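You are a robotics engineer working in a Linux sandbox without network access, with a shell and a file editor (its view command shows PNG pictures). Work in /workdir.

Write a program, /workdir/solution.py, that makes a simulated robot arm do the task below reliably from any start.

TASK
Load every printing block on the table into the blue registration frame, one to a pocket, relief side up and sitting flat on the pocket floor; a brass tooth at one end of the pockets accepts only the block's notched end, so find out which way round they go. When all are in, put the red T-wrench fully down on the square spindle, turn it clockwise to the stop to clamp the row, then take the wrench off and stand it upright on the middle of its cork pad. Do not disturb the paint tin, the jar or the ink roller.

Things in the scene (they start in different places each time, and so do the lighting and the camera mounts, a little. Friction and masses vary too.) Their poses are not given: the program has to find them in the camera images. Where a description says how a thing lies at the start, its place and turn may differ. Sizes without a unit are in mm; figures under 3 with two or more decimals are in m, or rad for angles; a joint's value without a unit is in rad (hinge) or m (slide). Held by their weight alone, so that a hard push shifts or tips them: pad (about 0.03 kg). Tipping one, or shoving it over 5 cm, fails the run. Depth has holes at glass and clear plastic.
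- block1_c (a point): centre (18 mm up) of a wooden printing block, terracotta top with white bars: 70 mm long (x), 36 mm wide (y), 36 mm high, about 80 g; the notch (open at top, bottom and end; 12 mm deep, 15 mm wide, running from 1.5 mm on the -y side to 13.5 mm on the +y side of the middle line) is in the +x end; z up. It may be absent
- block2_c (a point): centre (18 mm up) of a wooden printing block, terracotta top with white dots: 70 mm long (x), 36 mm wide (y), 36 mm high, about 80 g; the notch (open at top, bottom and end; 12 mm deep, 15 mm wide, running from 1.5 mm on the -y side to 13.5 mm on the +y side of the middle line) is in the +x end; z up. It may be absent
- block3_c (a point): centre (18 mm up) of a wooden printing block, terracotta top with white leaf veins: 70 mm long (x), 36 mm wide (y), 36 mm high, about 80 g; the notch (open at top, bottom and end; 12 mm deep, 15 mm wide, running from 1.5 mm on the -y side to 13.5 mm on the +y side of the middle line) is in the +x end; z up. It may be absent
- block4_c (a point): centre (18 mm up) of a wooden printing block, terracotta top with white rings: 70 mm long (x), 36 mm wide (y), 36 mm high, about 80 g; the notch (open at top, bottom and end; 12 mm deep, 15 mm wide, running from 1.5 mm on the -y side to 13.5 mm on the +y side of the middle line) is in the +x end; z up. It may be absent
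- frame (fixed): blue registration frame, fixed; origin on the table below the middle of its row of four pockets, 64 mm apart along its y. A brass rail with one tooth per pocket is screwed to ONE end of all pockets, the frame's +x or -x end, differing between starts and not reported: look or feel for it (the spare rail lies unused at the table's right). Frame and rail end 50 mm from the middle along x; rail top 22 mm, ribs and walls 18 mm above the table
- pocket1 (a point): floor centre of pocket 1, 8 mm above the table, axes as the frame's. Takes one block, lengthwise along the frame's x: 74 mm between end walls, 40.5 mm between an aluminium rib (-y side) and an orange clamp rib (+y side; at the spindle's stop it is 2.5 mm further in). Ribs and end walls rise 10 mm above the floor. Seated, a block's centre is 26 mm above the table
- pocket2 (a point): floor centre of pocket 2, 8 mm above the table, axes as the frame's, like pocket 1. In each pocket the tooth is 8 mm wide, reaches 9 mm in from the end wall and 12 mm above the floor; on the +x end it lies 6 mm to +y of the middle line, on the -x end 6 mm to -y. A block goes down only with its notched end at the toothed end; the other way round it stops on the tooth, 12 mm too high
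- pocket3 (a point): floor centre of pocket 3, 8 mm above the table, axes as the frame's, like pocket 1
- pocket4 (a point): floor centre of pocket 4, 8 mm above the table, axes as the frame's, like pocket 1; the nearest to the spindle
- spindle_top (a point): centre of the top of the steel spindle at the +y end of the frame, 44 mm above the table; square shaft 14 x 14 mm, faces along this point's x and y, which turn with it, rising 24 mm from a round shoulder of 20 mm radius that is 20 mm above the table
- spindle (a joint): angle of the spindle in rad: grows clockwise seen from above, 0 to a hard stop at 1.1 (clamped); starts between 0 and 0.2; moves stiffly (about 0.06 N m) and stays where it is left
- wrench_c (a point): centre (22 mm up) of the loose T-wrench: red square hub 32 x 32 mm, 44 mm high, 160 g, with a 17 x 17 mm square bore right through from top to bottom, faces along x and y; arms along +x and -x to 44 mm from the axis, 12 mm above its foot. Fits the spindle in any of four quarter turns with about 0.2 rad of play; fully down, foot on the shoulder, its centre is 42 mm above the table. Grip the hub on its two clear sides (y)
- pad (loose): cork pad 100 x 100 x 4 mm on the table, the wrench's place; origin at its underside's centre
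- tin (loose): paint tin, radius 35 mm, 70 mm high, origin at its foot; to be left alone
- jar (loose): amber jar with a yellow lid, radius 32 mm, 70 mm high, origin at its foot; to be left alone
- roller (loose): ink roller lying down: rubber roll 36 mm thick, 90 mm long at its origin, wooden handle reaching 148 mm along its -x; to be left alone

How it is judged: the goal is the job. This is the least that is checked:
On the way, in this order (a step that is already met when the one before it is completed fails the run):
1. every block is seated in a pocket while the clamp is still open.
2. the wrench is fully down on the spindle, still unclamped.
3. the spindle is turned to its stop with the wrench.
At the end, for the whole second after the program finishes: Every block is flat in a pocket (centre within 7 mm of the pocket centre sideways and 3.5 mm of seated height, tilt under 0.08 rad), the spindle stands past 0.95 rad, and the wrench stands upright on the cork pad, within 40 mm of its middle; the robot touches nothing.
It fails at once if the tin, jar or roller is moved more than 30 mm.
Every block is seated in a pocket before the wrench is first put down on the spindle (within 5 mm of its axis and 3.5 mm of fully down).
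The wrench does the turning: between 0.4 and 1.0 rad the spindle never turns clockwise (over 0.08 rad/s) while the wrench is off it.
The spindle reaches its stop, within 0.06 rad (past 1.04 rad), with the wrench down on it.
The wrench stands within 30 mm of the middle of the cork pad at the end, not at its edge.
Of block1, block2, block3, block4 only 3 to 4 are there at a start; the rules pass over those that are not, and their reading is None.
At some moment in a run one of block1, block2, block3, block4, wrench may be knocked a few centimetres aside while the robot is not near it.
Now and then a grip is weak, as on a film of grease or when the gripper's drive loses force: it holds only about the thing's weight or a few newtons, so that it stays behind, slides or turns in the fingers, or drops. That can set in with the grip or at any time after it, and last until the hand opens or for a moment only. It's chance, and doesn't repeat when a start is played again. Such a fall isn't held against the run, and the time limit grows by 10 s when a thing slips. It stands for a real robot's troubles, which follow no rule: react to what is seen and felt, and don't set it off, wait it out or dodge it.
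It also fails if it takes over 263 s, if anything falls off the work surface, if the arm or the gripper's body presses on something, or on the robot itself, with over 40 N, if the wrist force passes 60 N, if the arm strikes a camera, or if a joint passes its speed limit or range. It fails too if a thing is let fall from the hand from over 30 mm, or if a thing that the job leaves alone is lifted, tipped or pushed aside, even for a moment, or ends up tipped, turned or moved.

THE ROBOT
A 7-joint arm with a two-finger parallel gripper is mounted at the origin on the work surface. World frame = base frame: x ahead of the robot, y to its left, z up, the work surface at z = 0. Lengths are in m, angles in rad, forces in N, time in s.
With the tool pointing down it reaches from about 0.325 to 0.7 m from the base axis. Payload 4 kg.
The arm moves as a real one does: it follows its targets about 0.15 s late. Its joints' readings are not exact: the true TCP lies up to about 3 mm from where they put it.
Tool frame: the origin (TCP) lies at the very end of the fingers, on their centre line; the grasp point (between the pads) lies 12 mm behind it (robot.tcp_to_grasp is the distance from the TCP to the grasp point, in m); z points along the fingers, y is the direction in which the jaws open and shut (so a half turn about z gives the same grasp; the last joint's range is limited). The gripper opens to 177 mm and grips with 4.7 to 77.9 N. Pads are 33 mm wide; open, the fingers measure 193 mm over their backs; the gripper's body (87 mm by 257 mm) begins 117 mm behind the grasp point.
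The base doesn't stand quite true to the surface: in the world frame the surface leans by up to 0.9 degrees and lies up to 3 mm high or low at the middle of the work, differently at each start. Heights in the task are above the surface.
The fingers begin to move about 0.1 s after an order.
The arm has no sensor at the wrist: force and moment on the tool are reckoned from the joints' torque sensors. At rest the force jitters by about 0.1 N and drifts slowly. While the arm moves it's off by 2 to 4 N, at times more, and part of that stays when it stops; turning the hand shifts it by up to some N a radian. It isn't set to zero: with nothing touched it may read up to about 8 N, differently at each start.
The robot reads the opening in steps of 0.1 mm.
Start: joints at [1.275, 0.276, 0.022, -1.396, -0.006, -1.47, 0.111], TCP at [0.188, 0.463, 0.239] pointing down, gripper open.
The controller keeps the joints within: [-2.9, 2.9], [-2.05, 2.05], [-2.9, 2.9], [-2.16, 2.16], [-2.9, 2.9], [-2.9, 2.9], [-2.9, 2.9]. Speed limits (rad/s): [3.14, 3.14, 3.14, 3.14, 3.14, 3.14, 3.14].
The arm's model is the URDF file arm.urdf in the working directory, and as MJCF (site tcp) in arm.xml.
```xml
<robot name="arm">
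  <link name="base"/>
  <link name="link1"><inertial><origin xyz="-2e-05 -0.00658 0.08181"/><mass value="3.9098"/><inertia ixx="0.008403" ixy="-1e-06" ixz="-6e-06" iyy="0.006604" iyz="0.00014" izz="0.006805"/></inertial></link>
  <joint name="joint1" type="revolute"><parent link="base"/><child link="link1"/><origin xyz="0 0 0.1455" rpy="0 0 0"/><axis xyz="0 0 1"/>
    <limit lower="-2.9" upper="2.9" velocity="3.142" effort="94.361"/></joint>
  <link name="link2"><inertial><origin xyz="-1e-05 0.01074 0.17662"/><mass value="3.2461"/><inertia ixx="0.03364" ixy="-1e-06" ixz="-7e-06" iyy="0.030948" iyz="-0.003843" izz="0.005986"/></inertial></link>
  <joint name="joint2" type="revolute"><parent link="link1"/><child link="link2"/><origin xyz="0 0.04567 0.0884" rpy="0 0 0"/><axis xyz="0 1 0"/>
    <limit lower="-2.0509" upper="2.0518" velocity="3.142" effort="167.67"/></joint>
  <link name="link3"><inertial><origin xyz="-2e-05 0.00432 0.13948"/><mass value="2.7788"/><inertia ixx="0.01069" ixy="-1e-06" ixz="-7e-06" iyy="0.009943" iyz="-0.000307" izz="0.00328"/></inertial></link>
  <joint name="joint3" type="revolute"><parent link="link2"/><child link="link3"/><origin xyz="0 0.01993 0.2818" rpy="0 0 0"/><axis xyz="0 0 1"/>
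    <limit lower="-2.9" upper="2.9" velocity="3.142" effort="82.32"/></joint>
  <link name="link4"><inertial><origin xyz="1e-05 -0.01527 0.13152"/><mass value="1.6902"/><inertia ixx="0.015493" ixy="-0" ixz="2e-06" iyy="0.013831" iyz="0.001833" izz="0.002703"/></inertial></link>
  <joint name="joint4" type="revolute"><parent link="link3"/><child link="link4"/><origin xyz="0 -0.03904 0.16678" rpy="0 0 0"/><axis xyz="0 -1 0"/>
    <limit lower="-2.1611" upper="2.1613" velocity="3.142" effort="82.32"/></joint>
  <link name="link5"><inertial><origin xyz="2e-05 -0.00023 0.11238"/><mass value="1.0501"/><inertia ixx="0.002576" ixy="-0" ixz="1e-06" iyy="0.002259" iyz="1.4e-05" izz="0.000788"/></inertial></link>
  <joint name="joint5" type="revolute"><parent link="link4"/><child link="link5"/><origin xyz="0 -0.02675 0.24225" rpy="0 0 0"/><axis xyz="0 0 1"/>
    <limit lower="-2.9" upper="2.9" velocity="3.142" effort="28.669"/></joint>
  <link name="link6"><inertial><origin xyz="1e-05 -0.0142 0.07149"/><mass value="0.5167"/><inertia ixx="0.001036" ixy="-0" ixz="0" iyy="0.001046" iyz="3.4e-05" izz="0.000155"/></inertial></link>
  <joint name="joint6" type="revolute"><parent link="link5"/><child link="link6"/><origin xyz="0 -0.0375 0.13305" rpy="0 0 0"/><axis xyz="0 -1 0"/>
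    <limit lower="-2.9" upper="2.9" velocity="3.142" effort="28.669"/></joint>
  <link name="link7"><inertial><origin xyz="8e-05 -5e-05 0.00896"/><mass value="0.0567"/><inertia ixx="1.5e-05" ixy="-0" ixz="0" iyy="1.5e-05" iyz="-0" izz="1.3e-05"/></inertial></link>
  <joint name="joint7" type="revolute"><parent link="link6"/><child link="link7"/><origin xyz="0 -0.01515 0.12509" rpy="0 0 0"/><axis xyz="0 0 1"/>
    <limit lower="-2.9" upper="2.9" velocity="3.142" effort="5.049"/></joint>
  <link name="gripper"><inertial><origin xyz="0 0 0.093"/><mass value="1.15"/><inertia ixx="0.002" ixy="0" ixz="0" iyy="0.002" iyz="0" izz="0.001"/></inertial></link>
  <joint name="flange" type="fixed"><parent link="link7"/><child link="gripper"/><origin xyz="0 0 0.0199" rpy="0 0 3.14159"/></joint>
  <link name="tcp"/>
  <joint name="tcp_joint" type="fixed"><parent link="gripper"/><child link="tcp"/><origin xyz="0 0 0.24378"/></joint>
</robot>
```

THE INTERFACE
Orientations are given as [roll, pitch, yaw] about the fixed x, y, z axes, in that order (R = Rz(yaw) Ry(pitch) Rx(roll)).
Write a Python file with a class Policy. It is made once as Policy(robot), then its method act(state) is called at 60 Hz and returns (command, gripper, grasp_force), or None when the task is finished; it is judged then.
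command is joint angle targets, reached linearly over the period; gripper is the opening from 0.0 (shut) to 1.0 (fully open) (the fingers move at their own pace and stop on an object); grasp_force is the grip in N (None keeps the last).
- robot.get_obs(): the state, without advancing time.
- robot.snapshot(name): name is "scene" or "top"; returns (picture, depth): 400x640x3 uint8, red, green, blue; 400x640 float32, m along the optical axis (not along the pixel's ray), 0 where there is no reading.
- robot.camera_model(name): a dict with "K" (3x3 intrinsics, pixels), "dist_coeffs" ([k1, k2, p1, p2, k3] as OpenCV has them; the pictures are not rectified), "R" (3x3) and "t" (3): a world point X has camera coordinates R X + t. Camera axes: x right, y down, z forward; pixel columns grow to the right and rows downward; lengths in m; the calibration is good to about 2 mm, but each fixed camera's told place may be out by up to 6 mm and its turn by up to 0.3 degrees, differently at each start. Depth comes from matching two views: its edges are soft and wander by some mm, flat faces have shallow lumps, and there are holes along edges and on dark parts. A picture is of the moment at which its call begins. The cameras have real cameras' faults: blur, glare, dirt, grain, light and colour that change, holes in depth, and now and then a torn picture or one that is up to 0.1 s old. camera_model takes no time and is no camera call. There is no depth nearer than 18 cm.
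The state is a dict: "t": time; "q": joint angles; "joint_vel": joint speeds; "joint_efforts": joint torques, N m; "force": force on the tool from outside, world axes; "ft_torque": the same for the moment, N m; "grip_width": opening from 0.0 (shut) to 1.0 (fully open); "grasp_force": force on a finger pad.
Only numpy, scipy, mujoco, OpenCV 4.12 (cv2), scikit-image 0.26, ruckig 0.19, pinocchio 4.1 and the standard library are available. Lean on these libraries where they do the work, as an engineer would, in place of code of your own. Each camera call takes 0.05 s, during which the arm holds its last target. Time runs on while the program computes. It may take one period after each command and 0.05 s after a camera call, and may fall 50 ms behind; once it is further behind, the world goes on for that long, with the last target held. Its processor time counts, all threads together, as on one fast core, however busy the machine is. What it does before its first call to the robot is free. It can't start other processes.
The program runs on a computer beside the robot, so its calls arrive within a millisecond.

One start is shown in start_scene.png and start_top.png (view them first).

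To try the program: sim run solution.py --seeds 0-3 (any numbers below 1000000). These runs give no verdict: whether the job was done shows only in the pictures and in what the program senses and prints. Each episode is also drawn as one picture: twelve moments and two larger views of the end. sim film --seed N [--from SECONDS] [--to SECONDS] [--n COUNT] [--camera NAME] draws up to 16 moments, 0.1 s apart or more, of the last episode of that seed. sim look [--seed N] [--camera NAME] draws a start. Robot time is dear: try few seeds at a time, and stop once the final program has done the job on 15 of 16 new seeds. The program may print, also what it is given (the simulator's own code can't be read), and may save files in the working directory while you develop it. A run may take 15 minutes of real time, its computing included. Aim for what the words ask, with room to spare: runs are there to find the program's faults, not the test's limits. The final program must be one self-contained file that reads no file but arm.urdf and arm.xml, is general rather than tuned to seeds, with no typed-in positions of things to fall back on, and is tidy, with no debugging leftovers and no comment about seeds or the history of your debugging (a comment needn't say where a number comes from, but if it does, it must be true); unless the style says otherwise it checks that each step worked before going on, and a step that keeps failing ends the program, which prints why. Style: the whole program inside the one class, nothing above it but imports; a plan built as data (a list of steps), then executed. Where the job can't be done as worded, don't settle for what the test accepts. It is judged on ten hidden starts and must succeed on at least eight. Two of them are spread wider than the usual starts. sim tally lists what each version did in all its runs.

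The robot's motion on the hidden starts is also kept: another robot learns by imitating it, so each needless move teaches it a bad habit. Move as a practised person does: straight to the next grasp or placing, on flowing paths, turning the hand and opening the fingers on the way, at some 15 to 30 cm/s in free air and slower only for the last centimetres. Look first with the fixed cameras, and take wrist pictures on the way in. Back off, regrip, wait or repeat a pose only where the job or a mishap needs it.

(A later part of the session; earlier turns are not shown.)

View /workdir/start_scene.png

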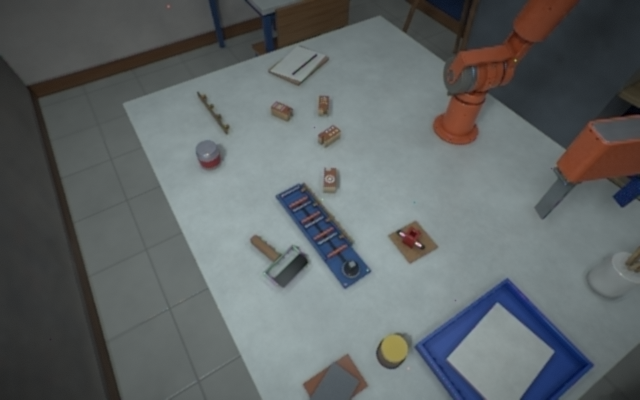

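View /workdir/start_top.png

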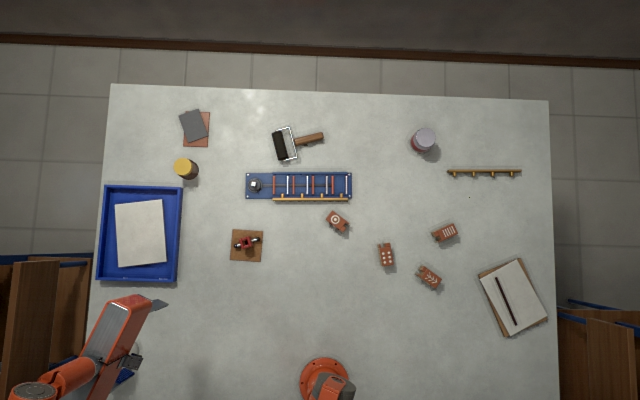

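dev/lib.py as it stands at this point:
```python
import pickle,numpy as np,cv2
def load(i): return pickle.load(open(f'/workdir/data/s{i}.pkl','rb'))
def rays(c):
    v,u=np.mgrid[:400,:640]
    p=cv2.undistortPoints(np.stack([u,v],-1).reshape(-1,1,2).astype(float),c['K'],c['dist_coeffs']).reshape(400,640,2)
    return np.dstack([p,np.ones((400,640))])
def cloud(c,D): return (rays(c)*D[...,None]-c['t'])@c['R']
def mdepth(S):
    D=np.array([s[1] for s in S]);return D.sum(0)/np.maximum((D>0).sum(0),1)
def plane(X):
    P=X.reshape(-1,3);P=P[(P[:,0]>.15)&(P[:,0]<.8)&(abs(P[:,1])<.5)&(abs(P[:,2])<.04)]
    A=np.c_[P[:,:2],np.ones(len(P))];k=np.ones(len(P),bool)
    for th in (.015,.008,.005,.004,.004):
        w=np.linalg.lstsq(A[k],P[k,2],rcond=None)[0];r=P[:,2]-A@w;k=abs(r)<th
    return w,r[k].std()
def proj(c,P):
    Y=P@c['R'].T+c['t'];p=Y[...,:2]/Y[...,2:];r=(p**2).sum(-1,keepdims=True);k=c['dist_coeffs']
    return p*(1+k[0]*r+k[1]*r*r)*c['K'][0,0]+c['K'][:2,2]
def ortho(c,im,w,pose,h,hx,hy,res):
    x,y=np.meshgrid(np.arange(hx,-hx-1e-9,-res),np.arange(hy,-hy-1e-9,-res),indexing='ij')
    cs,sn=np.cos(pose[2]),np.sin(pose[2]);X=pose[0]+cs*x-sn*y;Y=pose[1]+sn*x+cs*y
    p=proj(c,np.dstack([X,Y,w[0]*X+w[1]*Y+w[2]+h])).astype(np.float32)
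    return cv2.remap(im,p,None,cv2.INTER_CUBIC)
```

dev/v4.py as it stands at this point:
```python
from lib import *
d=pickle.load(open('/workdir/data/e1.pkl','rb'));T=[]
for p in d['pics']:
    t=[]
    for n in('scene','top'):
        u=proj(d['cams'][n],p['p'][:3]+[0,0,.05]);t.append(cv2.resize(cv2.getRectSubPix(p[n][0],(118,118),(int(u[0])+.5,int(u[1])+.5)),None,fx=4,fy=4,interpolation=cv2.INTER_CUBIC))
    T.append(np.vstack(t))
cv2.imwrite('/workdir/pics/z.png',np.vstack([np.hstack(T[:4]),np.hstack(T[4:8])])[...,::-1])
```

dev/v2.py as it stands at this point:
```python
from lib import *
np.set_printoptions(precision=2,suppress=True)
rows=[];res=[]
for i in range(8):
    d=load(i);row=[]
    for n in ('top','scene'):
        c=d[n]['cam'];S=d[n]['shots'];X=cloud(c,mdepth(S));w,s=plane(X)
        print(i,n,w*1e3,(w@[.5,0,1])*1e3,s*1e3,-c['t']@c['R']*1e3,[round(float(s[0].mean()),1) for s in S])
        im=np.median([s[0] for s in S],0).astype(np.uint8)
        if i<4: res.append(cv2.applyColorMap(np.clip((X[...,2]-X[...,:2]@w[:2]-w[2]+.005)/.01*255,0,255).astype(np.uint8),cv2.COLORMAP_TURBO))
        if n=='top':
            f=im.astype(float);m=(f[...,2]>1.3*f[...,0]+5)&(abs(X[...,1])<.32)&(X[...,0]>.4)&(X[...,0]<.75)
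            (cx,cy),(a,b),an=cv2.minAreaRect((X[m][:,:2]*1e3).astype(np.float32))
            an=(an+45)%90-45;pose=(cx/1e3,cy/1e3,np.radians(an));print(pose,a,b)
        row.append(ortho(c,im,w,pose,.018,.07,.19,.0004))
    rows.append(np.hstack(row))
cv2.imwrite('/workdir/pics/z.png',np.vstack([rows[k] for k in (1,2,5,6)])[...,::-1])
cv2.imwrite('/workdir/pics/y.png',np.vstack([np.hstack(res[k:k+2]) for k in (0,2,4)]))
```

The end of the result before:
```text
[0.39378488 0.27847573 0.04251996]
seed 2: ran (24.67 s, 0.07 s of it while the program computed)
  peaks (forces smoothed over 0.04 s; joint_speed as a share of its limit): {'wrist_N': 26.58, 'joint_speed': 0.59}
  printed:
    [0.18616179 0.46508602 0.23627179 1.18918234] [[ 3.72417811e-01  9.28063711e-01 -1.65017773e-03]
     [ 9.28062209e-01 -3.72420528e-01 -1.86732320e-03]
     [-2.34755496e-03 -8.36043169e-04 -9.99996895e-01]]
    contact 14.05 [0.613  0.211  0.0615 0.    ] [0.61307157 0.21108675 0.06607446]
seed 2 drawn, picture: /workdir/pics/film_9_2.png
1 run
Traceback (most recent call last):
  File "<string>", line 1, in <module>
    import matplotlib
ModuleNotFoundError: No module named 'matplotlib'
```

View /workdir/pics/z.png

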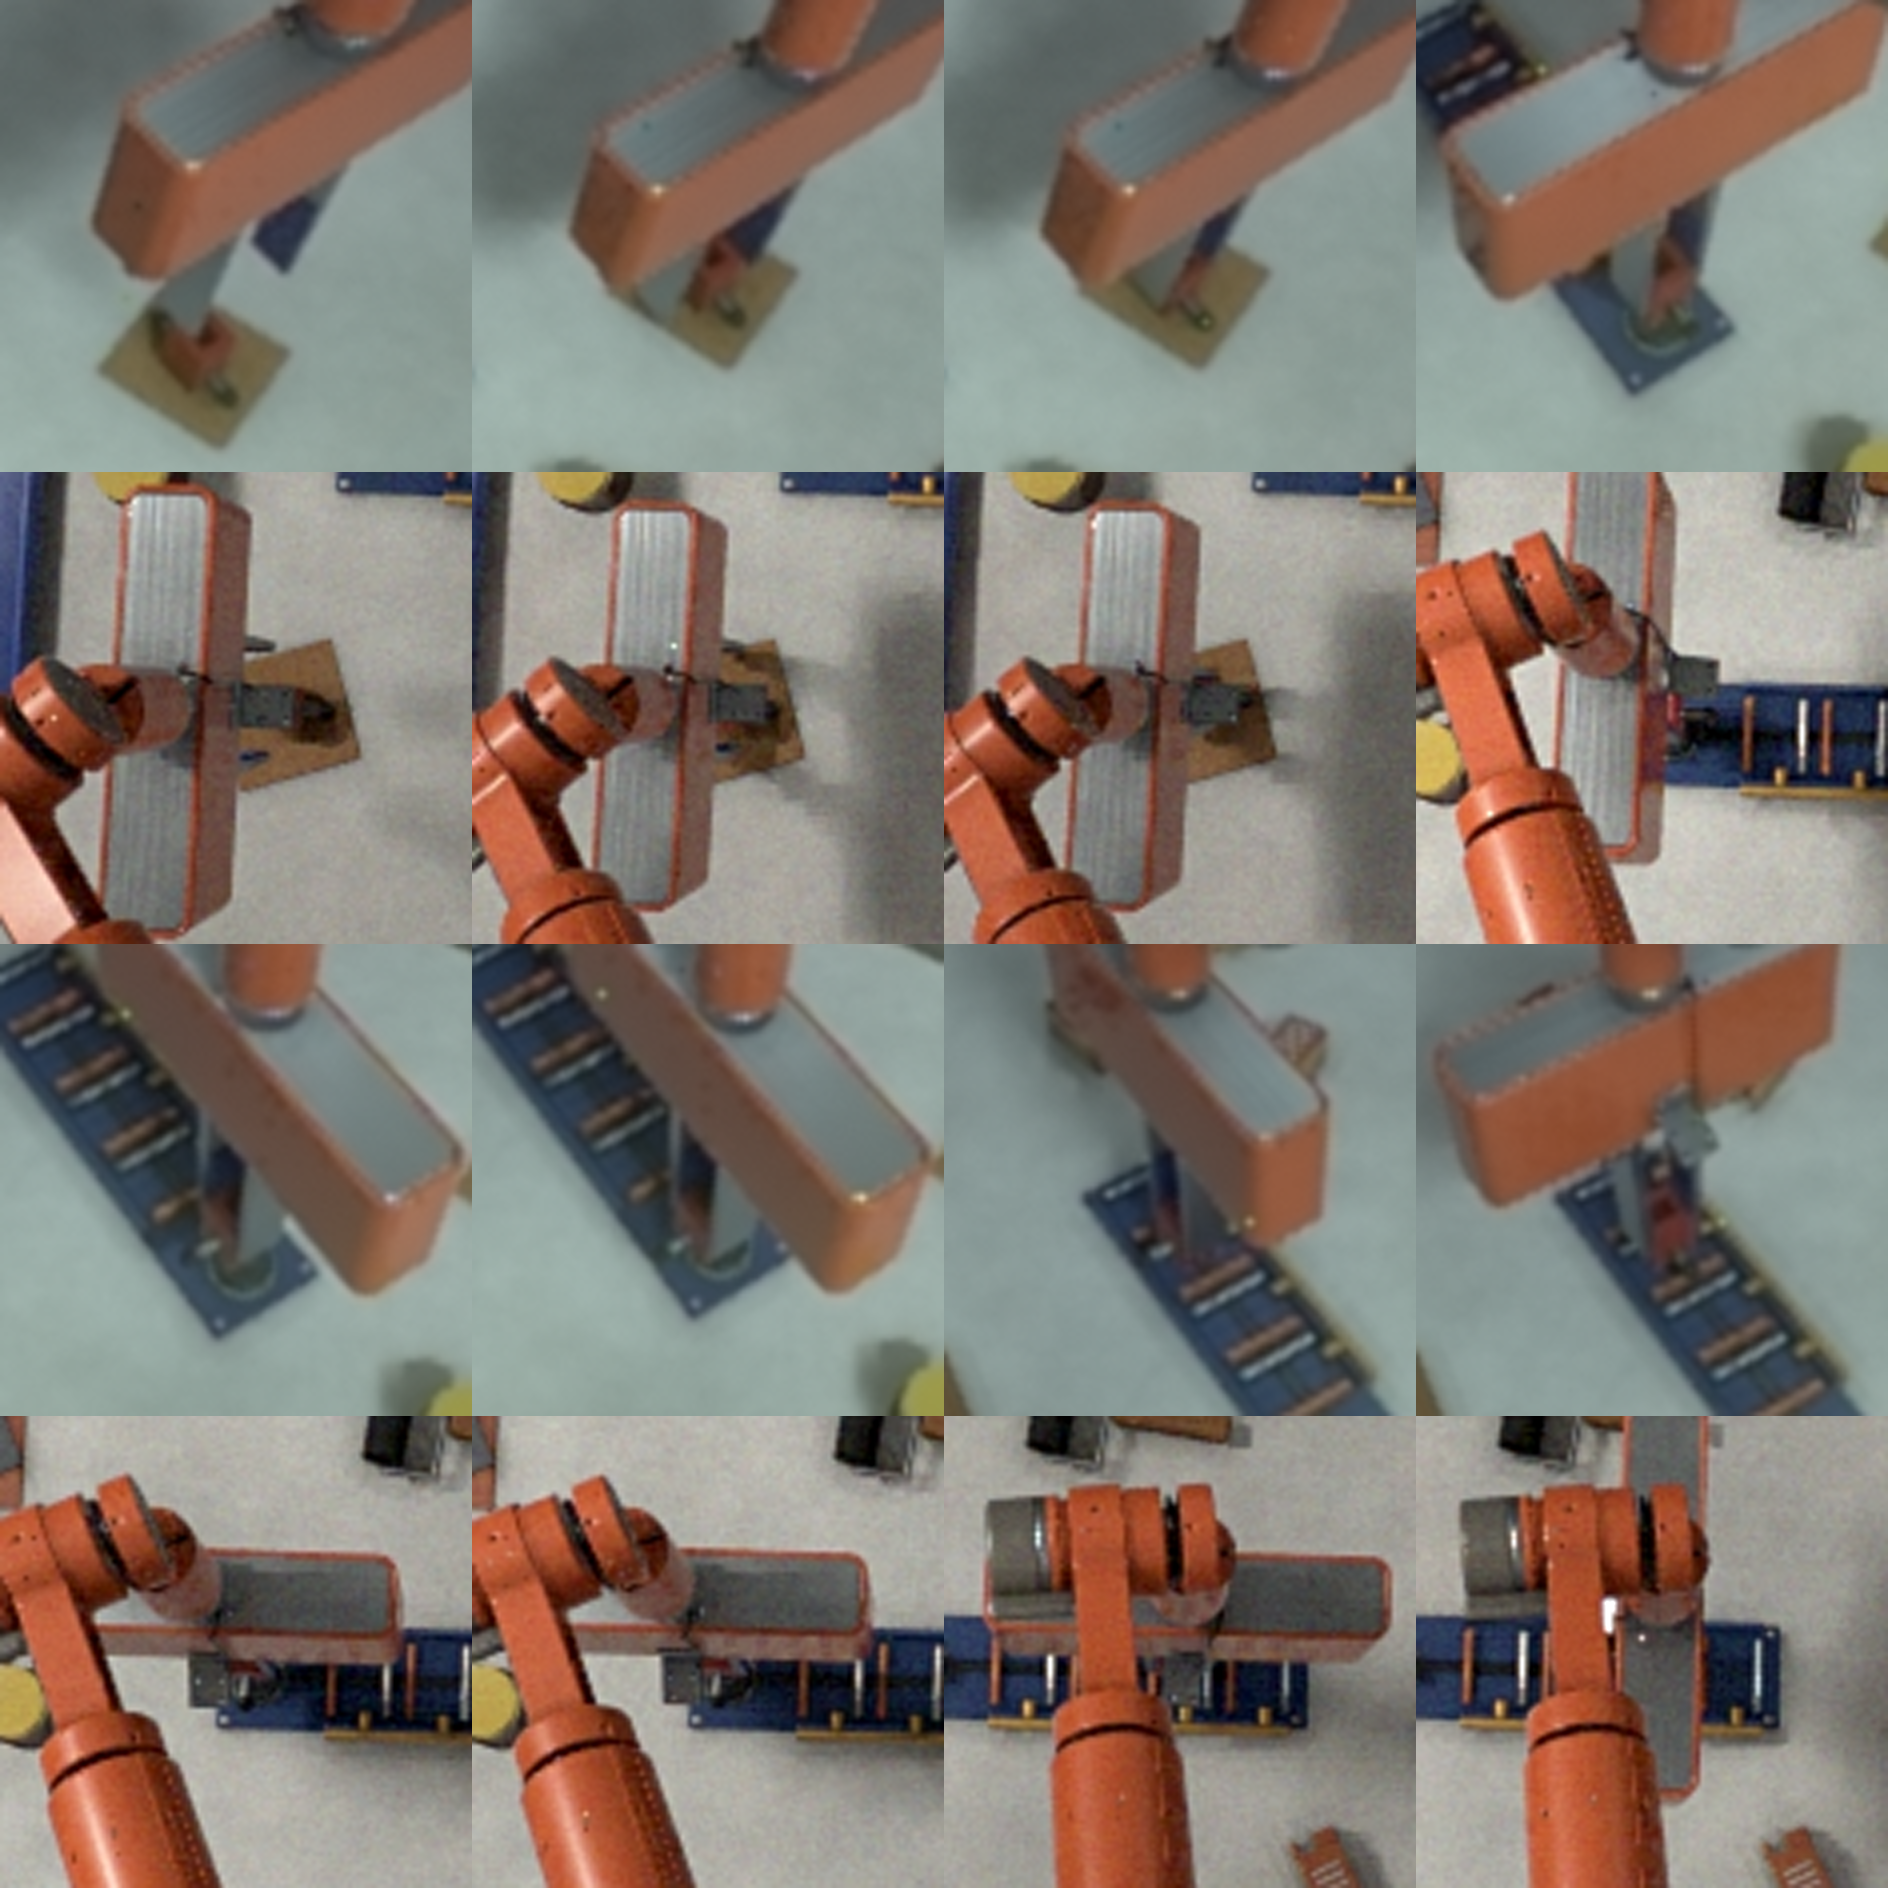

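```bash
cd /workdir; cat >> dev/lib.py <<'E'
import mujoco
_m=mujoco.MjModel.from_xml_path('/workdir/arm.xml');_d=mujoco.MjData(_m)
def fk(q):
    _d.qpos[:]=q;mujoco.mj_kinematics(_m,_d);return _d.site_xpos[0].copy(),_d.site_xmat[0].reshape(3,3).copy()
def plot(t,series,name,W=1800,H=220):
    out=[];cols=[(0,0,220),(0,150,0),(220,0,0),(0,160,200),(200,0,200),(150,150,0),(0,0,0)]
    for lab,Y in series:
        Y=np.asarray(Y,float).reshape(len(t),-1);im=np.full((H,W,3),255,np.uint8);lo,hi=Y.min(),Y.max()+1e-9
        X=(t-t[0])/(t[-1]-t[0])*(W-1)
        for s in range(int(t[0])+1,int(t[-1])+1):
            x=int((s-t[0])/(t[-1]-t[0])*(W-1));im[:,x]=225;cv2.putText(im,str(s),(x,H-3),0,.4,(0,0,0))
        if lo<0<hi: im[int(H-5-(0-lo)/(hi-lo)*(H-10))]=190
        for k in range(Y.shape[1]): cv2.polylines(im,[np.c_[X,H-5-(Y[:,k]-lo)/(hi-lo)*(H-10)].astype(np.int32)],False,cols[k],1,cv2.LINE_AA)
        cv2.putText(im,f'{lab} [{lo:.3f},{hi:.3f}]',(5,15),0,.55,(0,0,0));im[-1]=0;out.append(im)
    cv2.imwrite(name,np.vstack(out))
E
cat > dev/v5.py <<'E'
from lib import *
d=pickle.load(open('/workdir/data/e1.pkl','rb'));L=d['log']
g=lambda k:np.array([l[0][k] for l in L]);t=g('t');q=g('q');qc=np.array([l[1] for l in L]);p=np.array([l[2] for l in L]);x=np.array([fk(a)[0] for a in q])
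for lag in (.1,.12,.13,.14,.15,.16,.17,.18):
    print(lag,np.abs(q-np.array([np.interp(t-lag,t,a) for a in qc.T]).T).mean(0).round(4))
dl=lambda A:np.array([np.interp(t-.155,t,a) for a in A.T]).T
plot(t,[('x',x),('qerr',np.clip(q-dl(qc),-.008,.008)*1e3),('xerr',np.clip(x-dl(p[:,:3]),-.006,.006)*1e3),('F',g('force')),('M',g('ft_torque')),('w',g('grip_width')*177),('gf',g('grasp_force'))],'/workdir/pics/y.png')
k=(t>9.5)&(t<19)
plot(t[k],[('xy',np.c_[x[k,:2]-[.609,.209],p[k,:2]-[.609,.209]]*1e3),('z',np.clip(np.c_[x[k,2],p[k,2]],0,.082)*1e3),('F',g('force')[k]),('M',g('ft_torque')[k]),('w',g('grip_width')[k]*177)],'/workdir/pics/x.png')
E
python3 dev/v5.py
```

View /workdir/pics/y.png

View /workdir/pics/x.png

```text
0.1 [0.0035 0.0031 0.0002 0.0055 0.0008 0.0044 0.0117]
0.12 [0.0024 0.0024 0.0002 0.0043 0.0008 0.0034 0.0075]
0.13 [0.0019 0.0021 0.0002 0.0037 0.0008 0.0029 0.0054]
0.14 [0.0014 0.0018 0.0002 0.0031 0.0008 0.0025 0.0034]
0.15 [0.0009 0.0015 0.0002 0.0027 0.0008 0.0022 0.0017]
0.16 [0.001  0.0013 0.0002 0.0025 0.0008 0.0022 0.0019]
0.17 [0.0016 0.0014 0.0002 0.0028 0.0008 0.0024 0.0039]
0.18 [0.0021 0.0016 0.0002 0.0032 0.0008 0.0028 0.0059]
```

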